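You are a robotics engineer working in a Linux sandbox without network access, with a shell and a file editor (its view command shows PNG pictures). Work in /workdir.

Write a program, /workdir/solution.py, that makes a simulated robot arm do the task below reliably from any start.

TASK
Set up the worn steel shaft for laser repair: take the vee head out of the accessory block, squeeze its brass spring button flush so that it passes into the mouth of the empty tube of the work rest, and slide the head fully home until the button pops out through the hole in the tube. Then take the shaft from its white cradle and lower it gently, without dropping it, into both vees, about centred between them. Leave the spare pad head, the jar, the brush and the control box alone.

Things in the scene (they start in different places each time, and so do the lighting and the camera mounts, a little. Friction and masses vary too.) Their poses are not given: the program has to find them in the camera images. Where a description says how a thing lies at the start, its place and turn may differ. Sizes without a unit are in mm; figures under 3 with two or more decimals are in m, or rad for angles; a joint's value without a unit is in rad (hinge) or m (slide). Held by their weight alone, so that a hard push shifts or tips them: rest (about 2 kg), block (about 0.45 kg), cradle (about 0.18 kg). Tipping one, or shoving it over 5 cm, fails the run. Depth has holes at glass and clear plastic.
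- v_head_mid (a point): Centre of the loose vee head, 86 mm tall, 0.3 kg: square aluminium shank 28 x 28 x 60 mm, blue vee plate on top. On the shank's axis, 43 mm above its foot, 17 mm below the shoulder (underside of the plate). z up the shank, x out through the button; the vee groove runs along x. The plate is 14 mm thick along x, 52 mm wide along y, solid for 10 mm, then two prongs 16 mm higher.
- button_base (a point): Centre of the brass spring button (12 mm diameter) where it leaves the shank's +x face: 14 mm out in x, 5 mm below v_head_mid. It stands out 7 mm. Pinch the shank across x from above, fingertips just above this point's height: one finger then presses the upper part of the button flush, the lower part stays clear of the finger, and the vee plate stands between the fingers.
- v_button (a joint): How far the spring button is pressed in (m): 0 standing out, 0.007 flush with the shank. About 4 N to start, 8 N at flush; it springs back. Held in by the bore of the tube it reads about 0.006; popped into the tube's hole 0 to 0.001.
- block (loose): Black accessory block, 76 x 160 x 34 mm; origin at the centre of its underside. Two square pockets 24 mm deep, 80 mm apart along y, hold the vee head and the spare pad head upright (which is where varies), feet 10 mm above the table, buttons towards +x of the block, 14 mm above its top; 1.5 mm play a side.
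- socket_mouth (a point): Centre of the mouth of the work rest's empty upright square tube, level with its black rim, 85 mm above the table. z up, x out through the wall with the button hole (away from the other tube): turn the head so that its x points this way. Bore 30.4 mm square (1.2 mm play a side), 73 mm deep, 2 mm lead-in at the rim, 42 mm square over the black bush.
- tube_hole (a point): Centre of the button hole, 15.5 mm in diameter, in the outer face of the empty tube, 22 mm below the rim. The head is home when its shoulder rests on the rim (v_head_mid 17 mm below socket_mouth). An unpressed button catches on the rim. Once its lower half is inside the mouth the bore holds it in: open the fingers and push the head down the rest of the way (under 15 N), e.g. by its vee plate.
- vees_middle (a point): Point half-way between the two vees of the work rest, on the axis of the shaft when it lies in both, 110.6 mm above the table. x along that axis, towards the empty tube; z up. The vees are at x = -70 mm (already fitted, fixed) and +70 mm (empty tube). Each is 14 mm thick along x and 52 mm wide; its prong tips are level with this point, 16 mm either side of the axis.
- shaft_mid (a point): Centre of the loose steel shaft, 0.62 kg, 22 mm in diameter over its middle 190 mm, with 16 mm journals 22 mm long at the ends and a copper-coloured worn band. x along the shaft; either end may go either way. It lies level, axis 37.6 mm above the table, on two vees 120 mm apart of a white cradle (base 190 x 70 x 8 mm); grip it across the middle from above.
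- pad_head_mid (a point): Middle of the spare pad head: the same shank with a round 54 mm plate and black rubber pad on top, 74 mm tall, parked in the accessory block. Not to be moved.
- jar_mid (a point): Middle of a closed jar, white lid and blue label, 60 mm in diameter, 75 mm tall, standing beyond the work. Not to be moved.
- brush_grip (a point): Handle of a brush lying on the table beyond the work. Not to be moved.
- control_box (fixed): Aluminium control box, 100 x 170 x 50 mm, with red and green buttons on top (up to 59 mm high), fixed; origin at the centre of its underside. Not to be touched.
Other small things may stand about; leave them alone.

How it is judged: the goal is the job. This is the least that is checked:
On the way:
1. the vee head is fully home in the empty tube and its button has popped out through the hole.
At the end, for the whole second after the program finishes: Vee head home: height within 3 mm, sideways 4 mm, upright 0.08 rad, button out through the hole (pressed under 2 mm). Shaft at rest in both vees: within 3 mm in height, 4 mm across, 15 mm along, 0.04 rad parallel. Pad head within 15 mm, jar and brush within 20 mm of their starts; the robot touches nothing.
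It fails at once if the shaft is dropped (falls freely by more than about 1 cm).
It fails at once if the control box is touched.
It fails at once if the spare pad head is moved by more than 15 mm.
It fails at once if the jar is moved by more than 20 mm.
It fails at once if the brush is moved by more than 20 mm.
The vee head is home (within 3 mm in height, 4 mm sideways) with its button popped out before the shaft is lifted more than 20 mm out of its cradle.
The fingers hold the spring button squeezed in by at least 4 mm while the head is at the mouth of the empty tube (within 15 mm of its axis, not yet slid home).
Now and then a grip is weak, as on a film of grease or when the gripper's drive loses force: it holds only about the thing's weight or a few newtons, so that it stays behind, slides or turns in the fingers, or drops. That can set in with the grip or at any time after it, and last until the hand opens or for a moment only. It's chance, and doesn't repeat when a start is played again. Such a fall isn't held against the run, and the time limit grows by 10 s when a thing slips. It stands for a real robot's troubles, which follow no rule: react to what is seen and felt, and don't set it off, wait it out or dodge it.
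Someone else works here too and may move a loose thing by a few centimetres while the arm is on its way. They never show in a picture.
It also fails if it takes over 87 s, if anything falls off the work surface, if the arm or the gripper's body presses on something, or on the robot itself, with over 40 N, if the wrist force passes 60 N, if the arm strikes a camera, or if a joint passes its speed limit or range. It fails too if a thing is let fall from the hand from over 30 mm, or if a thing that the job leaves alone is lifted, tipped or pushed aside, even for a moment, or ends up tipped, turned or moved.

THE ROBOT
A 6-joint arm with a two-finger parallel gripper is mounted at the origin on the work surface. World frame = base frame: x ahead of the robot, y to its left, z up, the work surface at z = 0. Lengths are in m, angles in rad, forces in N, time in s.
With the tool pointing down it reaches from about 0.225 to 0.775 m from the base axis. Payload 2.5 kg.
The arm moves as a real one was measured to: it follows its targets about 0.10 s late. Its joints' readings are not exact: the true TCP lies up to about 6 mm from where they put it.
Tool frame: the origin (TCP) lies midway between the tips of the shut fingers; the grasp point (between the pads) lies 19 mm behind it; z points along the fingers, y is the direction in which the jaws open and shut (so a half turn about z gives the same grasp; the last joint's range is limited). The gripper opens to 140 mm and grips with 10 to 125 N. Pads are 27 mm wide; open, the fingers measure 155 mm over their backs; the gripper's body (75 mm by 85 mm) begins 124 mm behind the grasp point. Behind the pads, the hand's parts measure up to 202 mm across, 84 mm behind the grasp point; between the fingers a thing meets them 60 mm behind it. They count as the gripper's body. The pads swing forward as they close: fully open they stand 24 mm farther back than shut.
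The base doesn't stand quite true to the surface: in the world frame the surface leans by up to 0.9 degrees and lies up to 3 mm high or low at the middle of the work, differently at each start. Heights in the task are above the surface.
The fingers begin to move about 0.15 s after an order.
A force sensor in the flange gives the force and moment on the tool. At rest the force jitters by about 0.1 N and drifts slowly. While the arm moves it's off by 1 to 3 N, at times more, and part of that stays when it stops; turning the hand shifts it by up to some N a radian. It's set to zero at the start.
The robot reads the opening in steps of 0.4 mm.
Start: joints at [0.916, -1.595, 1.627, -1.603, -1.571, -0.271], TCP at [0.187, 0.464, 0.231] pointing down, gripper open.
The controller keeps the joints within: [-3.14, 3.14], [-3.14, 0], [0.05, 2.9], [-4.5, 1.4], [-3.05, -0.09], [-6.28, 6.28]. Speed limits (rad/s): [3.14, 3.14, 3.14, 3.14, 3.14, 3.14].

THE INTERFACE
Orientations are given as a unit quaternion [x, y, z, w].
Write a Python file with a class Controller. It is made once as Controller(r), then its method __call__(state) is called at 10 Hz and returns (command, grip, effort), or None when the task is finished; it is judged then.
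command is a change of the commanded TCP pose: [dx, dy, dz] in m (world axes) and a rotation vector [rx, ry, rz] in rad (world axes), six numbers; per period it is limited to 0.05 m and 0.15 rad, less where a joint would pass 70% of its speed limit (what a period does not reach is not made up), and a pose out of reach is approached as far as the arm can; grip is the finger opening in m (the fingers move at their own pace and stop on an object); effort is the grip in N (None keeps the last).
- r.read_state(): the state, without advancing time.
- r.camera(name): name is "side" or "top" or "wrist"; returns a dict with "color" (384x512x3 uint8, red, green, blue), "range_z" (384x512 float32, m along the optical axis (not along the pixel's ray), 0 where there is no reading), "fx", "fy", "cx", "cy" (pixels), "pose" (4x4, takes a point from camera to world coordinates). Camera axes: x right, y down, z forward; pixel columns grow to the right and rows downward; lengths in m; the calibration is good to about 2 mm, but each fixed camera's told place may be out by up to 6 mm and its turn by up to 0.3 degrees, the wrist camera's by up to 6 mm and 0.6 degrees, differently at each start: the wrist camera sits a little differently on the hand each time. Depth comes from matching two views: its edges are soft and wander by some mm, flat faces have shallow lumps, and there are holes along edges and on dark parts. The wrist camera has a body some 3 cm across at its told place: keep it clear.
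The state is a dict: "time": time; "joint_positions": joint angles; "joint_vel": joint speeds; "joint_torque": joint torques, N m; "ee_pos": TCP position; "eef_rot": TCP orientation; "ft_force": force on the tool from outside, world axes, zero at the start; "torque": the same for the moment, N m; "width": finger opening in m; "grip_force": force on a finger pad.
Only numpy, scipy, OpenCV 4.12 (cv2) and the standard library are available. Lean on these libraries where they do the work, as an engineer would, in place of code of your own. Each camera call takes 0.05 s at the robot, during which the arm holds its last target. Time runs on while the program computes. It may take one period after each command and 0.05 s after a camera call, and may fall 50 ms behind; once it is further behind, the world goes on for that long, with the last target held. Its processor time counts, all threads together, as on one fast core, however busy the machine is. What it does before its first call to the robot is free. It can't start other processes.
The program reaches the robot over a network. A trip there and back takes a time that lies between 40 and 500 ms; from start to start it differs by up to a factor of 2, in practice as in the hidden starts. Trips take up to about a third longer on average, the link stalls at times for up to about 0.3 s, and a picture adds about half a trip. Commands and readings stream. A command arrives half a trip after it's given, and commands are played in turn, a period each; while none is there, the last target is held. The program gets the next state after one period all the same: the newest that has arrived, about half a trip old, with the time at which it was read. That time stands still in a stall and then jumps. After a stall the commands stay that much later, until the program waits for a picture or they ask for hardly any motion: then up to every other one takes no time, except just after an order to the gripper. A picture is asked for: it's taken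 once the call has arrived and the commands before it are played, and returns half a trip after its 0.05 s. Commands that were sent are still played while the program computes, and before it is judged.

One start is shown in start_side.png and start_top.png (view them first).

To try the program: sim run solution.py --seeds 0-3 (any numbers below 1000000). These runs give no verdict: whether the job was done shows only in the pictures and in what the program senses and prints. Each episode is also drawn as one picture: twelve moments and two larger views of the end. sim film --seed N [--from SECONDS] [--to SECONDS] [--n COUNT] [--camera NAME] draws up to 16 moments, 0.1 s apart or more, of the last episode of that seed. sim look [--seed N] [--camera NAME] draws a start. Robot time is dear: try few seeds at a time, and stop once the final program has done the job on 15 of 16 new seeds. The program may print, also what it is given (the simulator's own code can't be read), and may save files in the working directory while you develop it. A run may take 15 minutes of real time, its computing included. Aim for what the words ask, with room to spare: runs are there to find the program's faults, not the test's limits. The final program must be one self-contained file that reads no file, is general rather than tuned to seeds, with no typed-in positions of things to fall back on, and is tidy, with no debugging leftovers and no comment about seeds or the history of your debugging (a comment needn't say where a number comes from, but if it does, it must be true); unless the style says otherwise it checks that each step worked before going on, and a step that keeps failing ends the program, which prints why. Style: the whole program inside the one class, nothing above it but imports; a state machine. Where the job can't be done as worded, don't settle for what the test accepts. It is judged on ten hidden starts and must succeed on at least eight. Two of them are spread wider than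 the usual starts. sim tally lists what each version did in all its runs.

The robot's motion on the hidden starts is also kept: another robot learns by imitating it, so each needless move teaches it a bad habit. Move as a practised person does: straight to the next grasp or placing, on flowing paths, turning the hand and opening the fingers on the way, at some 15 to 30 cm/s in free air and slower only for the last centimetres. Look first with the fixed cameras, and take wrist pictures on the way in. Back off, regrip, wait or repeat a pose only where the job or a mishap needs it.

View /workdir/start_side.png

View /workdir/start_top.png

```bash
cd /workdir; ls -la; sim --help; sim run --help; sim look --help; sim film --help; nproc; python3 -c "import numpy,scipy,cv2;print(numpy.__version__,scipy.__version__,cv2.__version__)"; python3 -c "import matplotlib"
```

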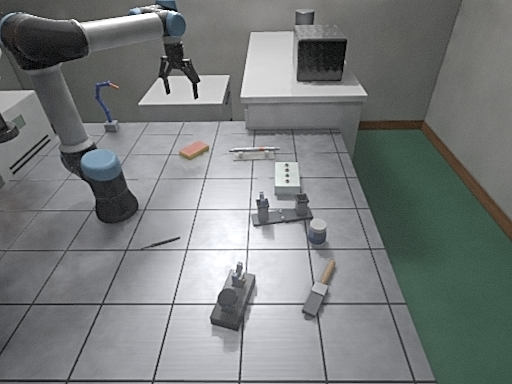

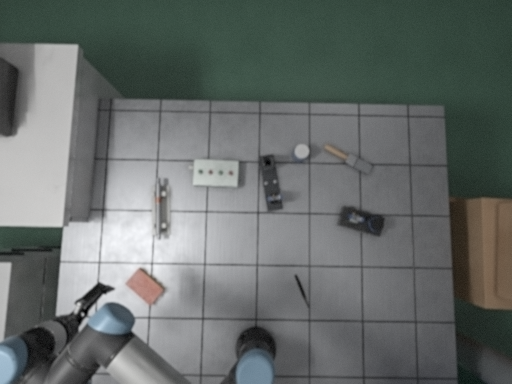

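```text
total 520
drwxr-xr-x  3 agent agent   4096 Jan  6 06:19 .
drwxr-xr-x 23 root  root    4096 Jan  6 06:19 ..
drwxr-xr-x  2 agent agent   4096 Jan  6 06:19 pics
-rw-r--r--  1 agent agent 278824 Jan  1  1970 start_side.png
-rw-r--r--  1 agent agent 234053 Jan  1  1970 start_top.png
usage: sim [-h] {run,look,film,tally} ...

positional arguments:
  {run,look,film,tally}

options:
  -h, --help            show this help message and exit
usage: sim run [-h] [--seeds SEEDS] [--film] program

positional arguments:
  program

options:
  -h, --help     show this help message and exit
  --seeds SEEDS
  --film
usage: sim look [-h] [--seed SEED] [--camera CAMERA]

options:
  -h, --help       show this help message and exit
  --seed SEED
  --camera CAMERA
usage: sim film [-h] [--seed SEED] [--from START] [--to STOP] [--n N]
                [--camera CAMERA]

options:
  -h, --help       show this help message and exit
  --seed SEED
  --from START
  --to STOP
  --n N
  --camera CAMERA
4
2.3.5 1.16.1 4.12.0
Traceback (most recent call last):
  File "<string>", line 1, in <module>
    import matplotlib
ModuleNotFoundError: No module named 'matplotlib'
```

```bash
cd /workdir; mkdir -p d; cat > cap.py <<'E'
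import numpy as np, pickle, time, os
class Controller:
    def __init__(s,r):
        s.r=r
    def __call__(s,st):
        print(st)
        out={'st':st}
        for n in ['top','side','wrist']:
            out[n]=s.r.camera(n); print(n,s.r.read_state()['time'],{k:v for k,v in out[n].items() if k not in('color','range_z')})
        k=len([f for f in os.listdir('d') if f.startswith('s')])
        pickle.dump(out,open('d/s%d_%d.pk'%(k,os.getpid()),'wb'))
        return None
E
sim run cap.py --seeds 0-0; ls d pics; sim tally
```

```text
seed 0: ran (1.79 s)
  peaks (forces smoothed over 0.04 s; joint_speed as a share of its limit): {'wrist_N': 0.02, 'joint_speed': 0.0}
  printed:
    {'time': 0.0, 'joint_positions': array([ 0.915696, -1.5945  ,  1.627212, -1.6035  , -1.5708  , -0.27132 ]), 'joint_vel': array([ 0.0012384 , -0.00074605, -0.00256026, -0.00131129, -0.00220273,
           -0.00014829]), 'joint_torque': array([ 4.25948466e-03, -2.27137174e+01, -2.37092841e+01, -2.67698502e+00,
           -2.42790913e-02,  1.29345201e-02]), 'ee_pos': array([0.18721982, 0.46363032, 0.23119296]), 'eef_rot': array([ 8.28983856e-01,  5.59272534e-01, -3.36762246e-06,  3.06040948e-06]), 'ft_force': array([0., 0., 0.]), 'torque': array([-6.57360591e-05, -9.24927352e-04,  5.59498174e-04]), 'grip_force': 0.0, 'width': 0.13986}
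    top 0.1167 {'fx': 314.135168219827, 'fy': 314.135168219827, 'cx': 257.5277914114179, 'cy': 191.17881634735306, 'pose': array([[-0.00733482, -0.99253458,  0.12174276,  0.43110329],
           [-0.99995284,  0.00805511,  0.00542539, -0.02470824],
           [-0.00636554, -0.12169723, -0.99254686,  1.22632312],
           [ 0.        ,  0.        ,  0.        ,  1.        ]])}
    side 0.2667 {'fx': 322.0727909667981, 'fy': 322.0727909667981, 'cx': 261.92826184790863, 'cy': 190.83001478958144, 'pose': array([[ 0.99997391,  0.00693796,  0.00201125,  0.56905266],
           [ 0.00253615, -0.59790304,  0.80156443, -0.92862251],
           [ 0.00676375, -0.80153841, -0.59790503,  0.77376963],
           [ 0.        ,  0.        ,  0.        ,  1.        ]])}
    wrist 0.4583 {'fx': 304.5431144487159, 'fy': 304.5431144487159, 'cx': 255.20312060801828, 'cy': 190.09915869971672, 'pose': array([[ 0.92722172, -0.36205794, -0.09578065,  0.23541225],
           [-0.37451075, -0.89724044, -0.23388308,  0.53465888],
           [-0.00125905,  0.25273236, -0.96753541,  0.45493079],
           [ 0.        ,  0.        ,  0.        ,  1.        ]])}
1 run
d:
s0_885.pk

pics:
version 1, cap.py: 1 runs, on seeds 0; peak wrist force 0 N, highest fall 0 mm, largest shift of a thing to be left alone 0 mm
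The program as it stands hasn't run.
```

```bash
cd /workdir; sed -i 's/print(st)/pass/; s/; print(n.*//' cap.py; sim run cap.py --seeds 1-7; ls -ltr d pics; cat > v.py <<'E'
import pickle,glob,cv2,numpy as np,os
fs=sorted(glob.glob('d/s*.pk'),key=os.path.getmtime)
T=[];S=[]
for f in fs:
    o=pickle.load(open(f,'rb'))
    T.append(cv2.resize(o['top']['color'][70:330,80:460,::-1],None,fx=1.35,fy=1.35,interpolation=cv2.INTER_CUBIC))
    S.append(cv2.resize(o['side']['color'][100:360,60:440,::-1],None,fx=1.35,fy=1.35,interpolation=cv2.INTER_CUBIC))
g=lambda L:np.vstack([np.hstack(L[i:i+4]) for i in (0,4)])
cv2.imwrite('a.png',np.vstack([g(T),g(S)]))
E
python3 v.py
```

View /workdir/a.png

```text
seed 1: ran (2.02 s)
  peaks (forces smoothed over 0.04 s; joint_speed as a share of its limit): {'wrist_N': 0.02, 'joint_speed': 0.0}
seed 2: ran (2.07 s)
  peaks (forces smoothed over 0.04 s; joint_speed as a share of its limit): {'wrist_N': 0.02, 'joint_speed': 0.0}
seed 3: ran (1.92 s)
  peaks (forces smoothed over 0.04 s; joint_speed as a share of its limit): {'wrist_N': 0.03, 'joint_speed': 0.0}
seed 4: ran (2.01 s)
  peaks (forces smoothed over 0.04 s; joint_speed as a share of its limit): {'wrist_N': 0.02, 'joint_speed': 0.0}
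seed 5: ran (2.01 s)
  peaks (forces smoothed over 0.04 s; joint_speed as a share of its limit): {'wrist_N': 0.02, 'joint_speed': 0.0}
seed 6: ran (1.9 s)
  peaks (forces smoothed over 0.04 s; joint_speed as a share of its limit): {'wrist_N': 0.04, 'joint_speed': 0.0}
seed 7: ran (1.78 s)
  peaks (forces smoothed over 0.04 s; joint_speed as a share of its limit): {'wrist_N': 0.02, 'joint_speed': 0.0}
7 run
pics:
total 0

d:
total 32288
-rw-r--r-- 1 agent agent 4130542 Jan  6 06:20 s0_885.pk
-rw-r--r-- 1 agent agent 4130542 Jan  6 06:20 s1_1038.pk
-rw-r--r-- 1 agent agent 4130542 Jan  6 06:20 s2_1040.pk
-rw-r--r-- 1 agent agent 4130542 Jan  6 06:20 s3_1043.pk
-rw-r--r-- 1 agent agent 4130542 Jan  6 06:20 s4_1044.pk
-rw-r--r-- 1 agent agent 4130542 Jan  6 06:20 s5_1547.pk
-rw-r--r-- 1 agent agent 4130542 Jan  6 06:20 s6_1553.pk
-rw-r--r-- 1 agent agent 4130542 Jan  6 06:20 s7_1550.pk
```

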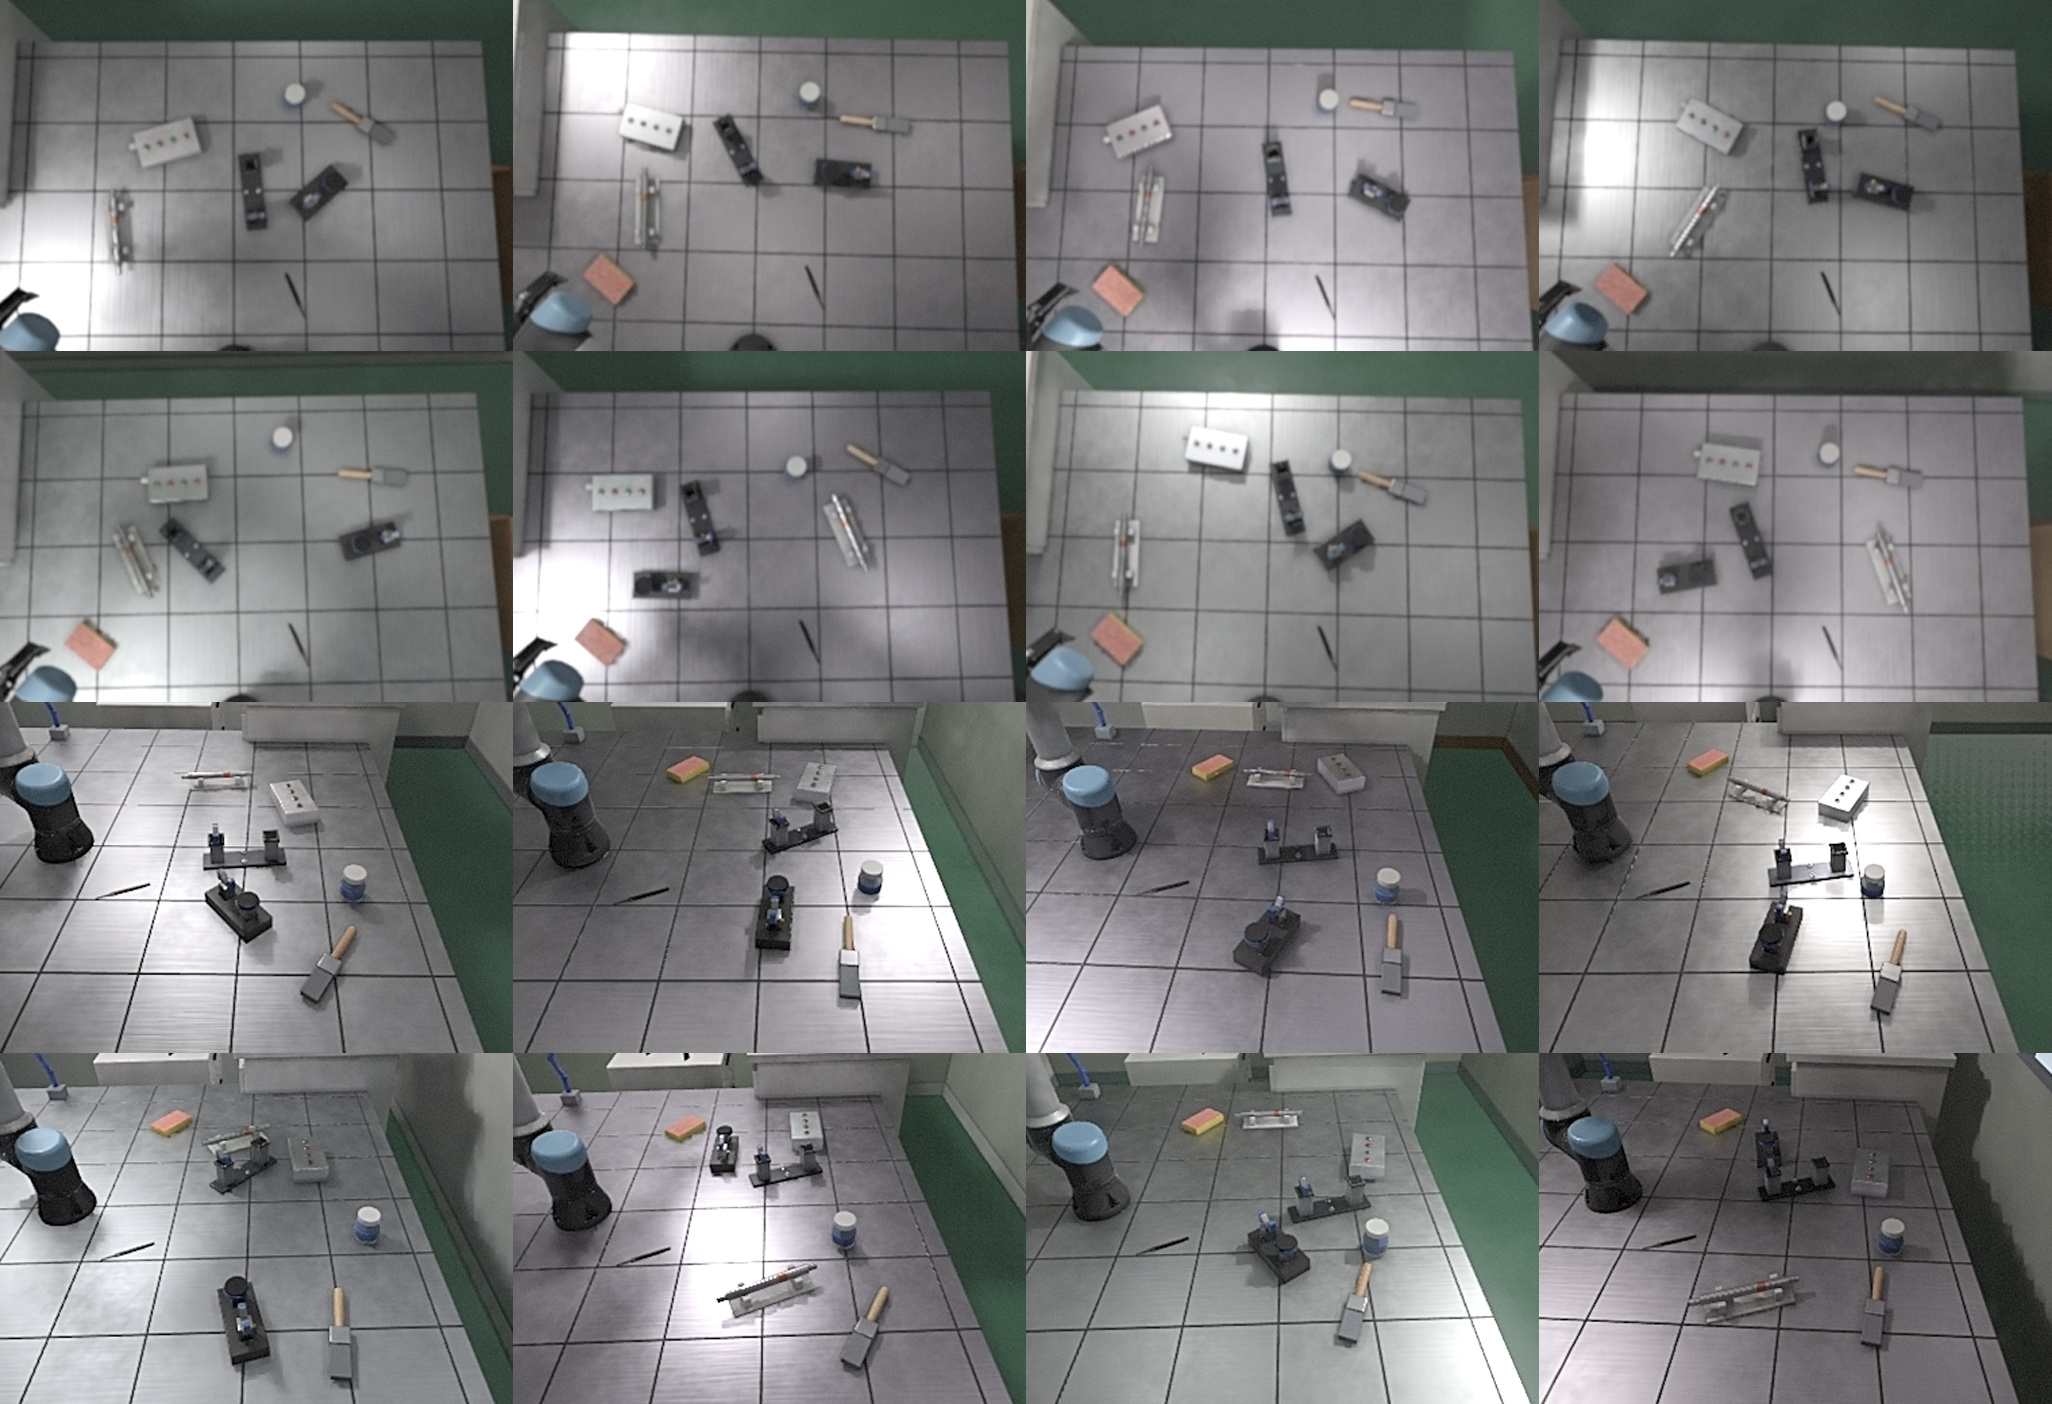

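```bash
cd /workdir; cat > u.py <<'E'
import pickle,glob,cv2,numpy as np,os
from scipy.spatial.transform import Rotation as R
def cloud(c):
    z=c['range_z'];v,u=np.mgrid[:384,:512]
    p=np.dstack([(u-c['cx'])/c['fx']*z,(v-c['cy'])/c['fy']*z,z])
    return p@c['pose'][:3,:3].T+c['pose'][:3,3], z>0
def plane(P,ok):
    q=P[ok&(abs(P[...,2])<.03)&(P[...,0]>.15)&(P[...,0]<.8)&(abs(P[...,1])<.55)]
    for t in(.02,.008,.004,.003):
        A=np.c_[q[:,:2],np.ones(len(q))];w=np.linalg.lstsq(A,q[:,2],rcond=None)[0]
        r=q[:,2]-A@w;q=q[abs(r)<t]
    return w,r.std()
def hm(h,ok,lo=-.01,hi=.12):
    im=cv2.applyColorMap(np.clip((h-lo)/(hi-lo)*255,0,255).astype('u1'),cv2.COLORMAP_TURBO);im[~ok]=255;return im
E
cat > v.py <<'E'
from u import *
fs=sorted(glob.glob('d/s*.pk'))
T=[];S=[]
for f in fs:
    o=pickle.load(open(f,'rb'))
    for n,L,sl in(('top',T,np.s_[100:290,120:420]),('side',S,np.s_[140:330,100:400])):
        P,ok=cloud(o[n]);w,s=plane(P,ok);print(f,n,w.round(4),round(s,4),round(w@[.5,0,1],4))
        L.append(cv2.resize(hm(P[...,2]-P[...,:2]@w[:2]-w[2],ok)[sl],None,fx=2.2,fy=2.2,interpolation=cv2.INTER_NEAREST))
g=lambda L:np.vstack([np.hstack(L[i:i+3]) for i in (0,3)])
cv2.imwrite('a.png',np.vstack([g(T),g(S)]))
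o=pickle.load(open(fs[1],'rb'));c=o['wrist'];P,ok=cloud(c)
cv2.imwrite('b.png',cv2.resize(np.hstack([c['color'][...,::-1],hm(P[...,2],ok)]),None,fx=1.8,fy=1.8))
for f in fs:
    o=pickle.load(open(f,'rb'));st=o['st'];Rm=R.from_quat(st['eef_rot']).as_matrix();c=o['wrist']
    print(Rm.T@(c['pose'][:3,3]-st['ee_pos']),R.from_matrix(Rm.T@c['pose'][:3,:3]).as_rotvec(),c['fx'],plane(*cloud(c)))
print(Rm.T@c['pose'][:3,:3])
E
python3 v.py
```

View /workdir/a.png

View /workdir/b.png

```text
d/s0_885.pk top [-0.0012  0.0099  0.0022] 0.002 0.0016
d/s0_885.pk side [-0.0054  0.0116  0.009 ] 0.0017 0.0063
d/s1_1038.pk top [ 0.0145  0.0012 -0.0024] 0.002 0.0048
d/s1_1038.pk side [ 0.0153  0.0005 -0.0143] 0.0017 -0.0067
d/s2_1040.pk top [-0.0101 -0.0027  0.008 ] 0.002 0.003
d/s2_1040.pk side [-0.0115  0.0014  0.0078] 0.0017 0.0021
d/s3_1043.pk top [ 0.0054  0.0109 -0.0015] 0.002 0.0012
d/s3_1043.pk side [ 0.0072  0.0133 -0.0056] 0.0017 -0.002
d/s4_1044.pk top [-0.0147  0.0043  0.0105] 0.002 0.0032
d/s4_1044.pk side [-0.0146 -0.0009  0.0063] 0.0017 -0.001
d/s5_1547.pk top [-0.0008  0.0133 -0.0027] 0.002 -0.0031
d/s5_1547.pk side [0.0004 0.0167 0.0017] 0.0017 0.0018
d/s6_1553.pk top [ 0.0104  0.0113 -0.0045] 0.002 0.0007
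d/s6_1553.pk side [0.0064 0.0133 0.0014] 0.0017 0.0046
d/s7_1550.pk top [-0.0105 -0.0023  0.0131] 0.002 0.0079
d/s7_1550.pk side [-0.0076  0.0023  0.0065] 0.0017 0.0027
[ 0.08390425  0.01809189 -0.22373856] [-0.19957132 -0.20155717  1.56140226] 304.5431144487159 (array([-0.01899385,  0.0046353 ,  0.00701892]), np.float64(0.000906743160588886))
[ 0.08390394  0.01809961 -0.22372892] [-0.19959022 -0.20156081  1.56139014] 304.5431144487159 (array([-0.00063585, -0.00112688, -0.00710862]), np.float64(0.0009374639587398351))
[ 0.08390312  0.01809355 -0.22372983] [-0.19957206 -0.20155578  1.56139034] 304.5431144487159 (array([-0.02151076, -0.00993611,  0.00431634]), np.float64(0.0009295814605004134))
[ 0.08390816  0.0181063  -0.22373427] [-0.19956064 -0.20156198  1.56138887] 304.5431144487159 (array([-0.00311758,  0.00400886, -0.00450352]), np.float64(0.0009165340295774025))
[ 0.08390186  0.01808817 -0.22372606] [-0.19958575 -0.20157685  1.56137589] 304.5431144487159 (array([-0.02530854, -0.00795552,  0.00953212]), np.float64(0.0009657580663031617))
[ 0.08390415  0.01810513 -0.22372716] [-0.19959498 -0.20157498  1.56141286] 304.5431144487159 (array([-0.00966252,  0.00809806, -0.00209462]), np.float64(0.000914324104562353))
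[ 0.08389581  0.01808446 -0.2237252 ] [-0.19958509 -0.20157874  1.56138785] 304.5431144487159 (array([-0.00364418,  0.00102889,  0.00203164]), np.float64(0.0009226724934504934))
[ 0.08390748  0.01808754 -0.22372138] [-0.19957515 -0.20158204  1.5613626 ] 304.5431144487159 (array([-0.02480083, -0.0045597 ,  0.01454389]), np.float64(0.0009074263109664741))
[[-5.28940423e-05 -9.67533513e-01 -2.52742750e-01]
 [ 9.99999181e-01  2.71949529e-04 -1.25033965e-03]
 [ 1.27847879e-03 -2.52742610e-01  9.67532707e-01]]
```

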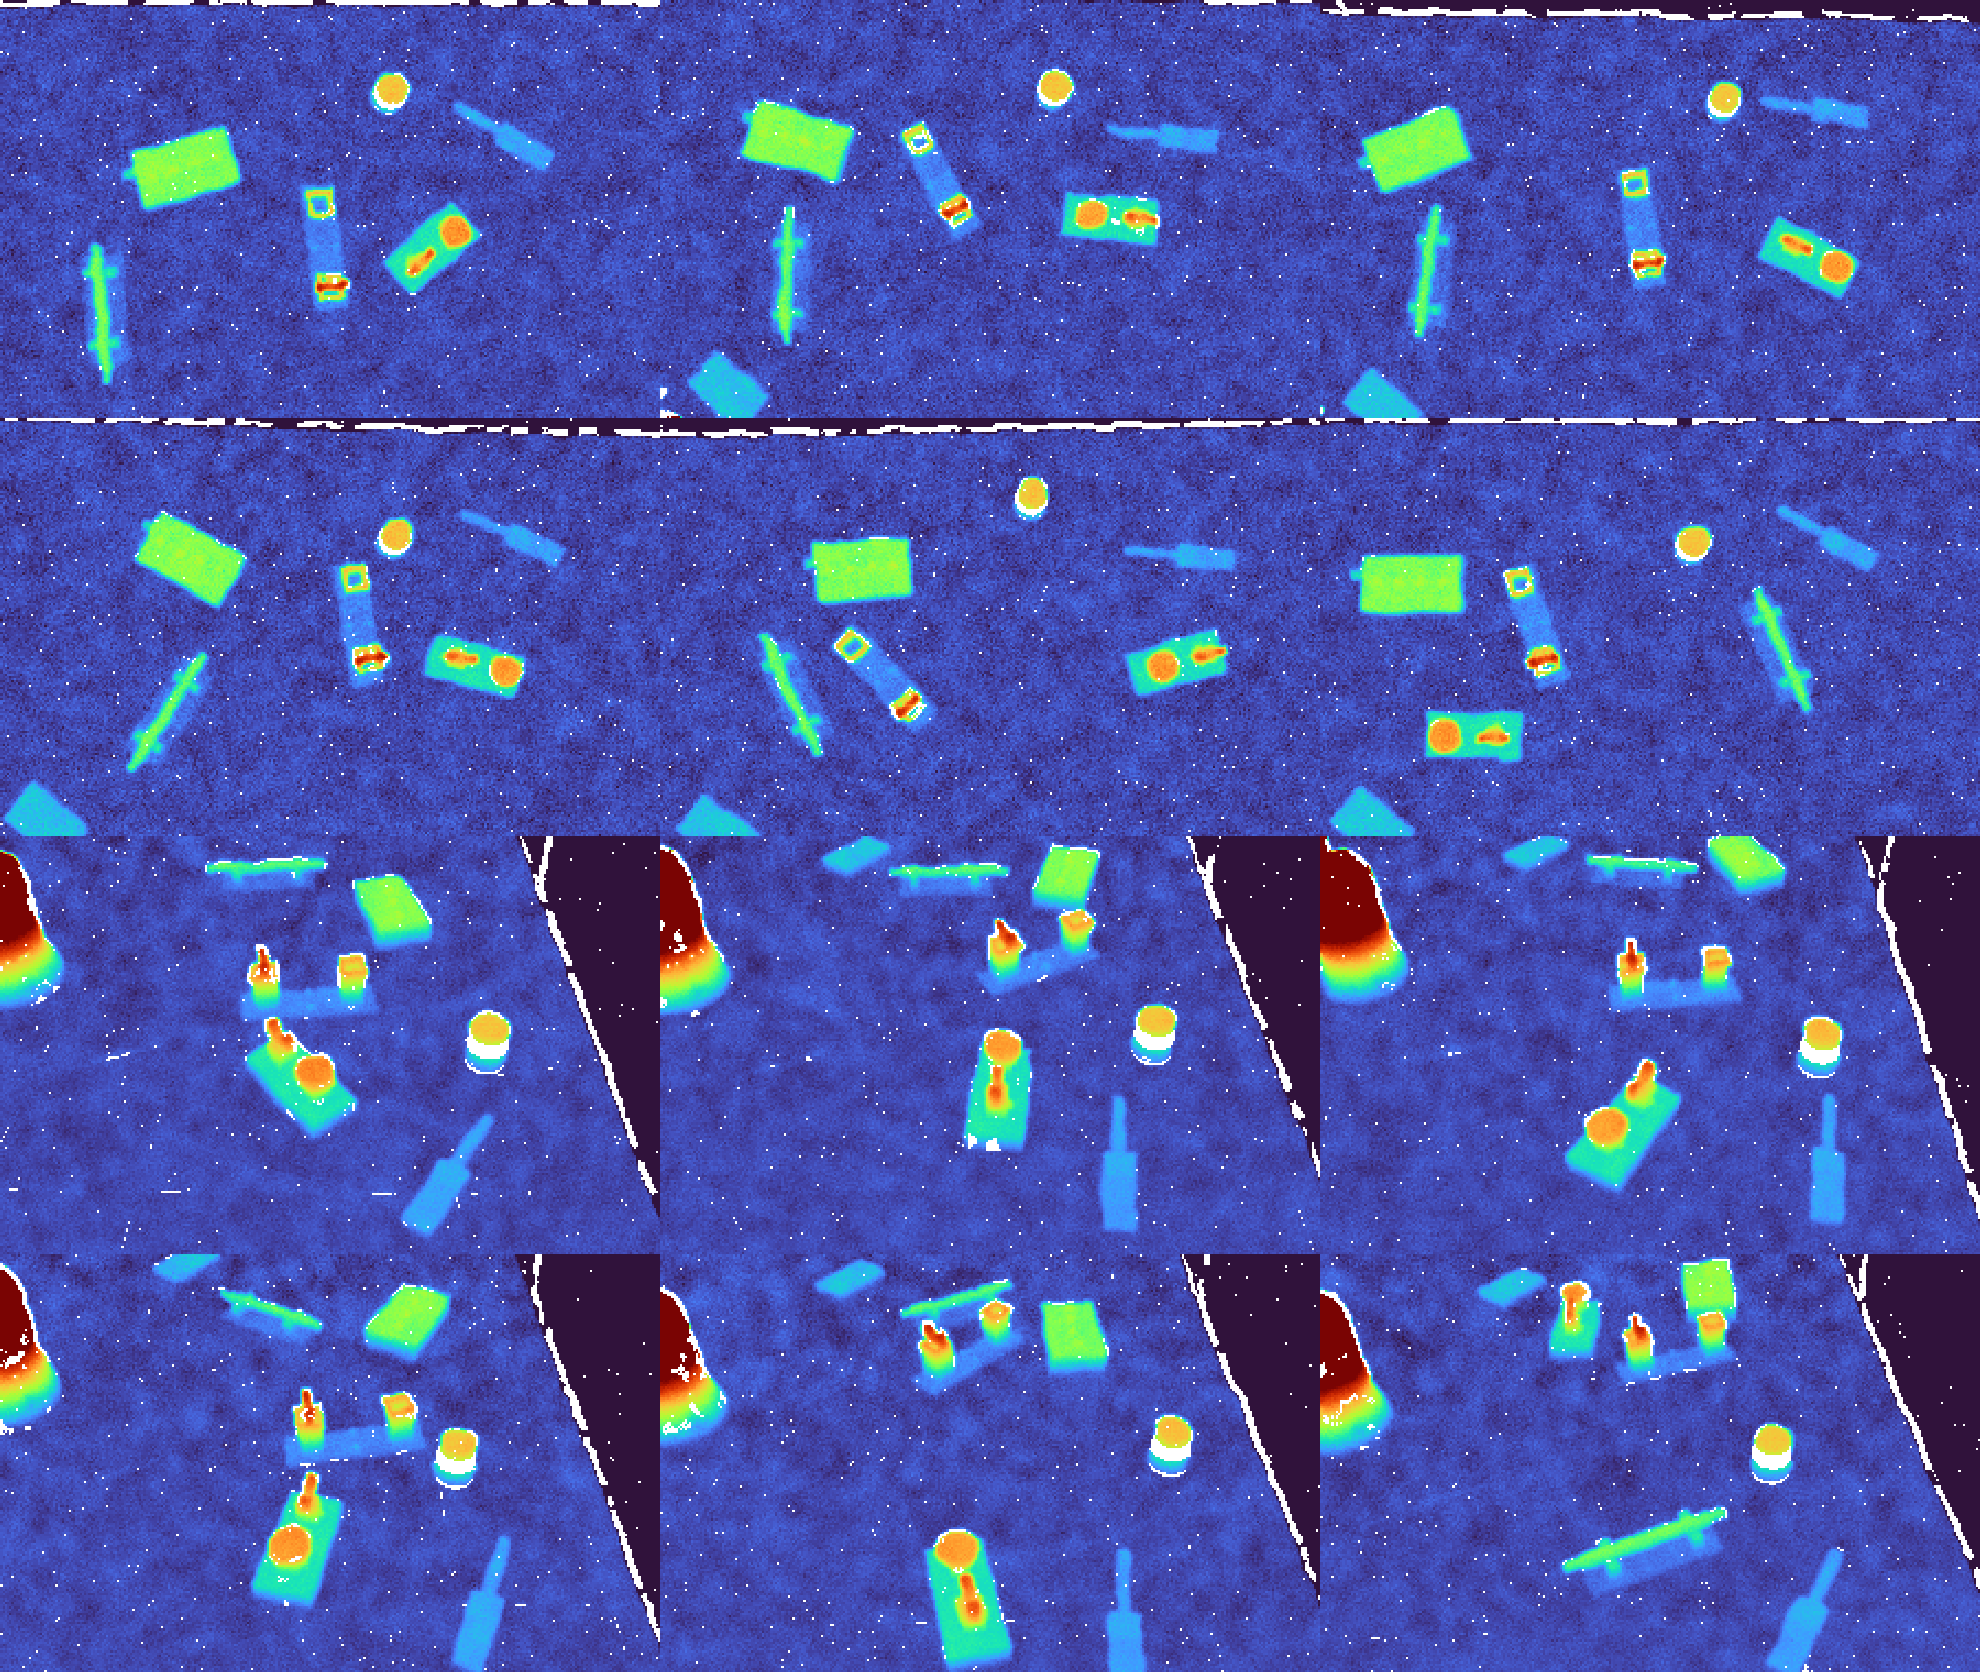

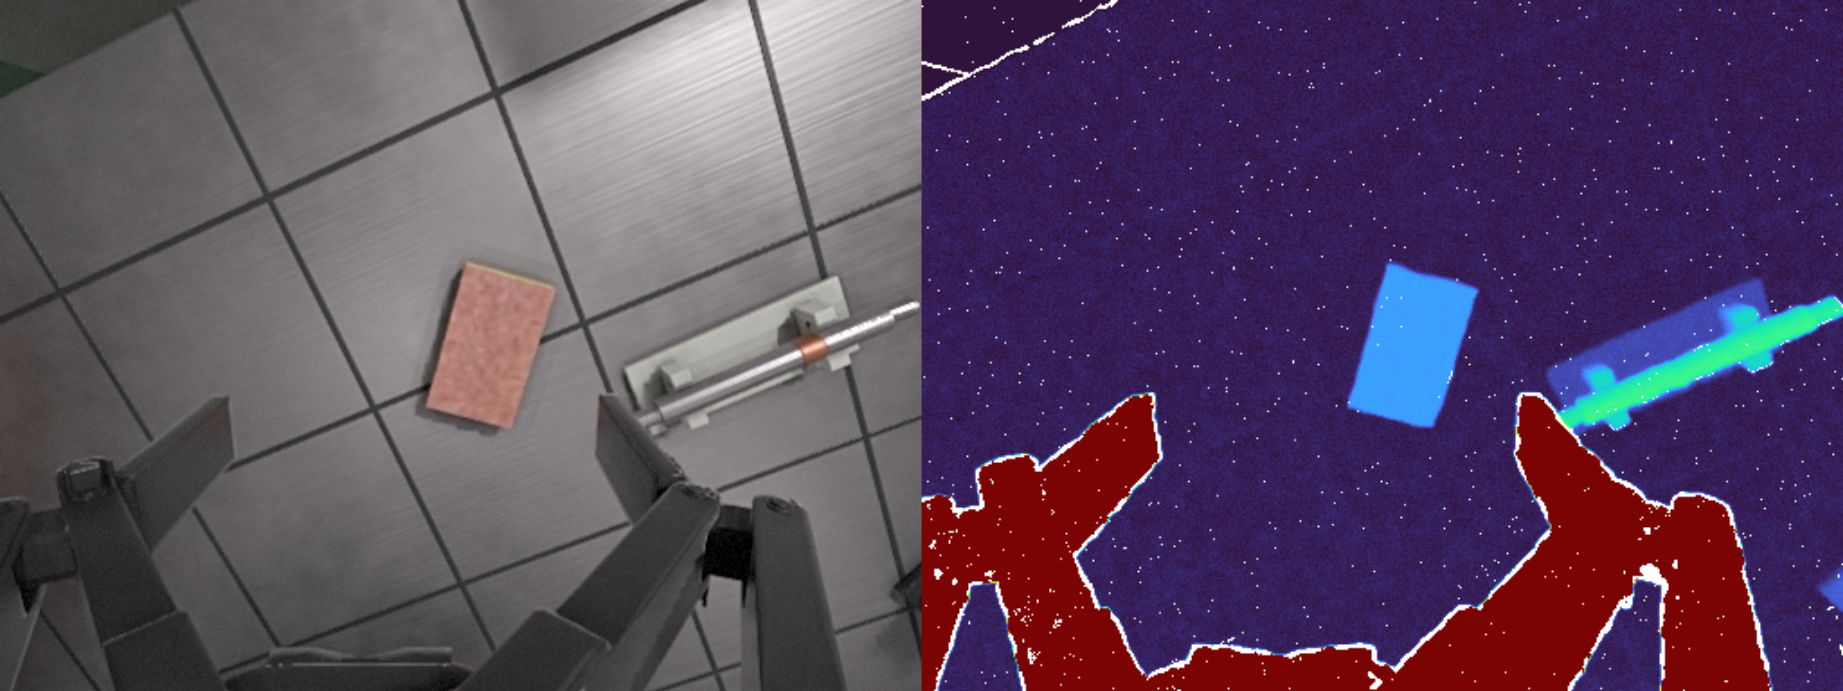

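```bash
cd /workdir; cat > v.py <<'E'
from u import *
fs=sorted(glob.glob('d/s*.pk'))
ims=[]
cols=[(0,0,255),(0,160,0),(255,0,0)]
def plot(Q,a,b,col,im,o,s=5000):
    u=(Q[:,a]*s+o[0]).astype(int);v=(Q[:,b]*s+o[1]).astype(int);k=(u>=0)&(v>=0)&(u<im.shape[1])&(v<im.shape[0]);im[v[k],u[k]]=col
im=np.full((1300,1900,3),255,'u1')
for i in range(0,1900,50): im[:,i]=230
for i in range(0,1300,50): im[i]=230
for f,col in zip(fs[:2],cols):
    o=pickle.load(open(f,'rb'));st=o['st'];Rm=R.from_quat(st['eef_rot']).as_matrix();c=o['wrist']
    P,ok=cloud(c);Q=(P[ok]-st['ee_pos'])@Rm;Q=Q[Q[:,2]<.02]
    plot(Q,1,2,col,im,(600,850));plot(Q,0,2,col,im,(1500,850));plot(Q,1,0,col,im,(600,1050))
cv2.imwrite('a.png',im)
o=pickle.load(open(fs[1],'rb'));c=o['wrist'];P,ok=cloud(c);Q=(P-st['ee_pos'])@Rm
sl=np.s_[200:,:]
cv2.imwrite('b.png',cv2.resize(np.vstack([cv2.convertScaleAbs(c['color'][...,::-1],alpha=2)[sl],hm(Q[...,2],ok,-.16,0)[sl],hm(Q[...,0],ok,-.03,.04)[sl]]),None,fx=3,fy=3,interpolation=0))
E
python3 v.py
```

View /workdir/a.png

View /workdir/b.png

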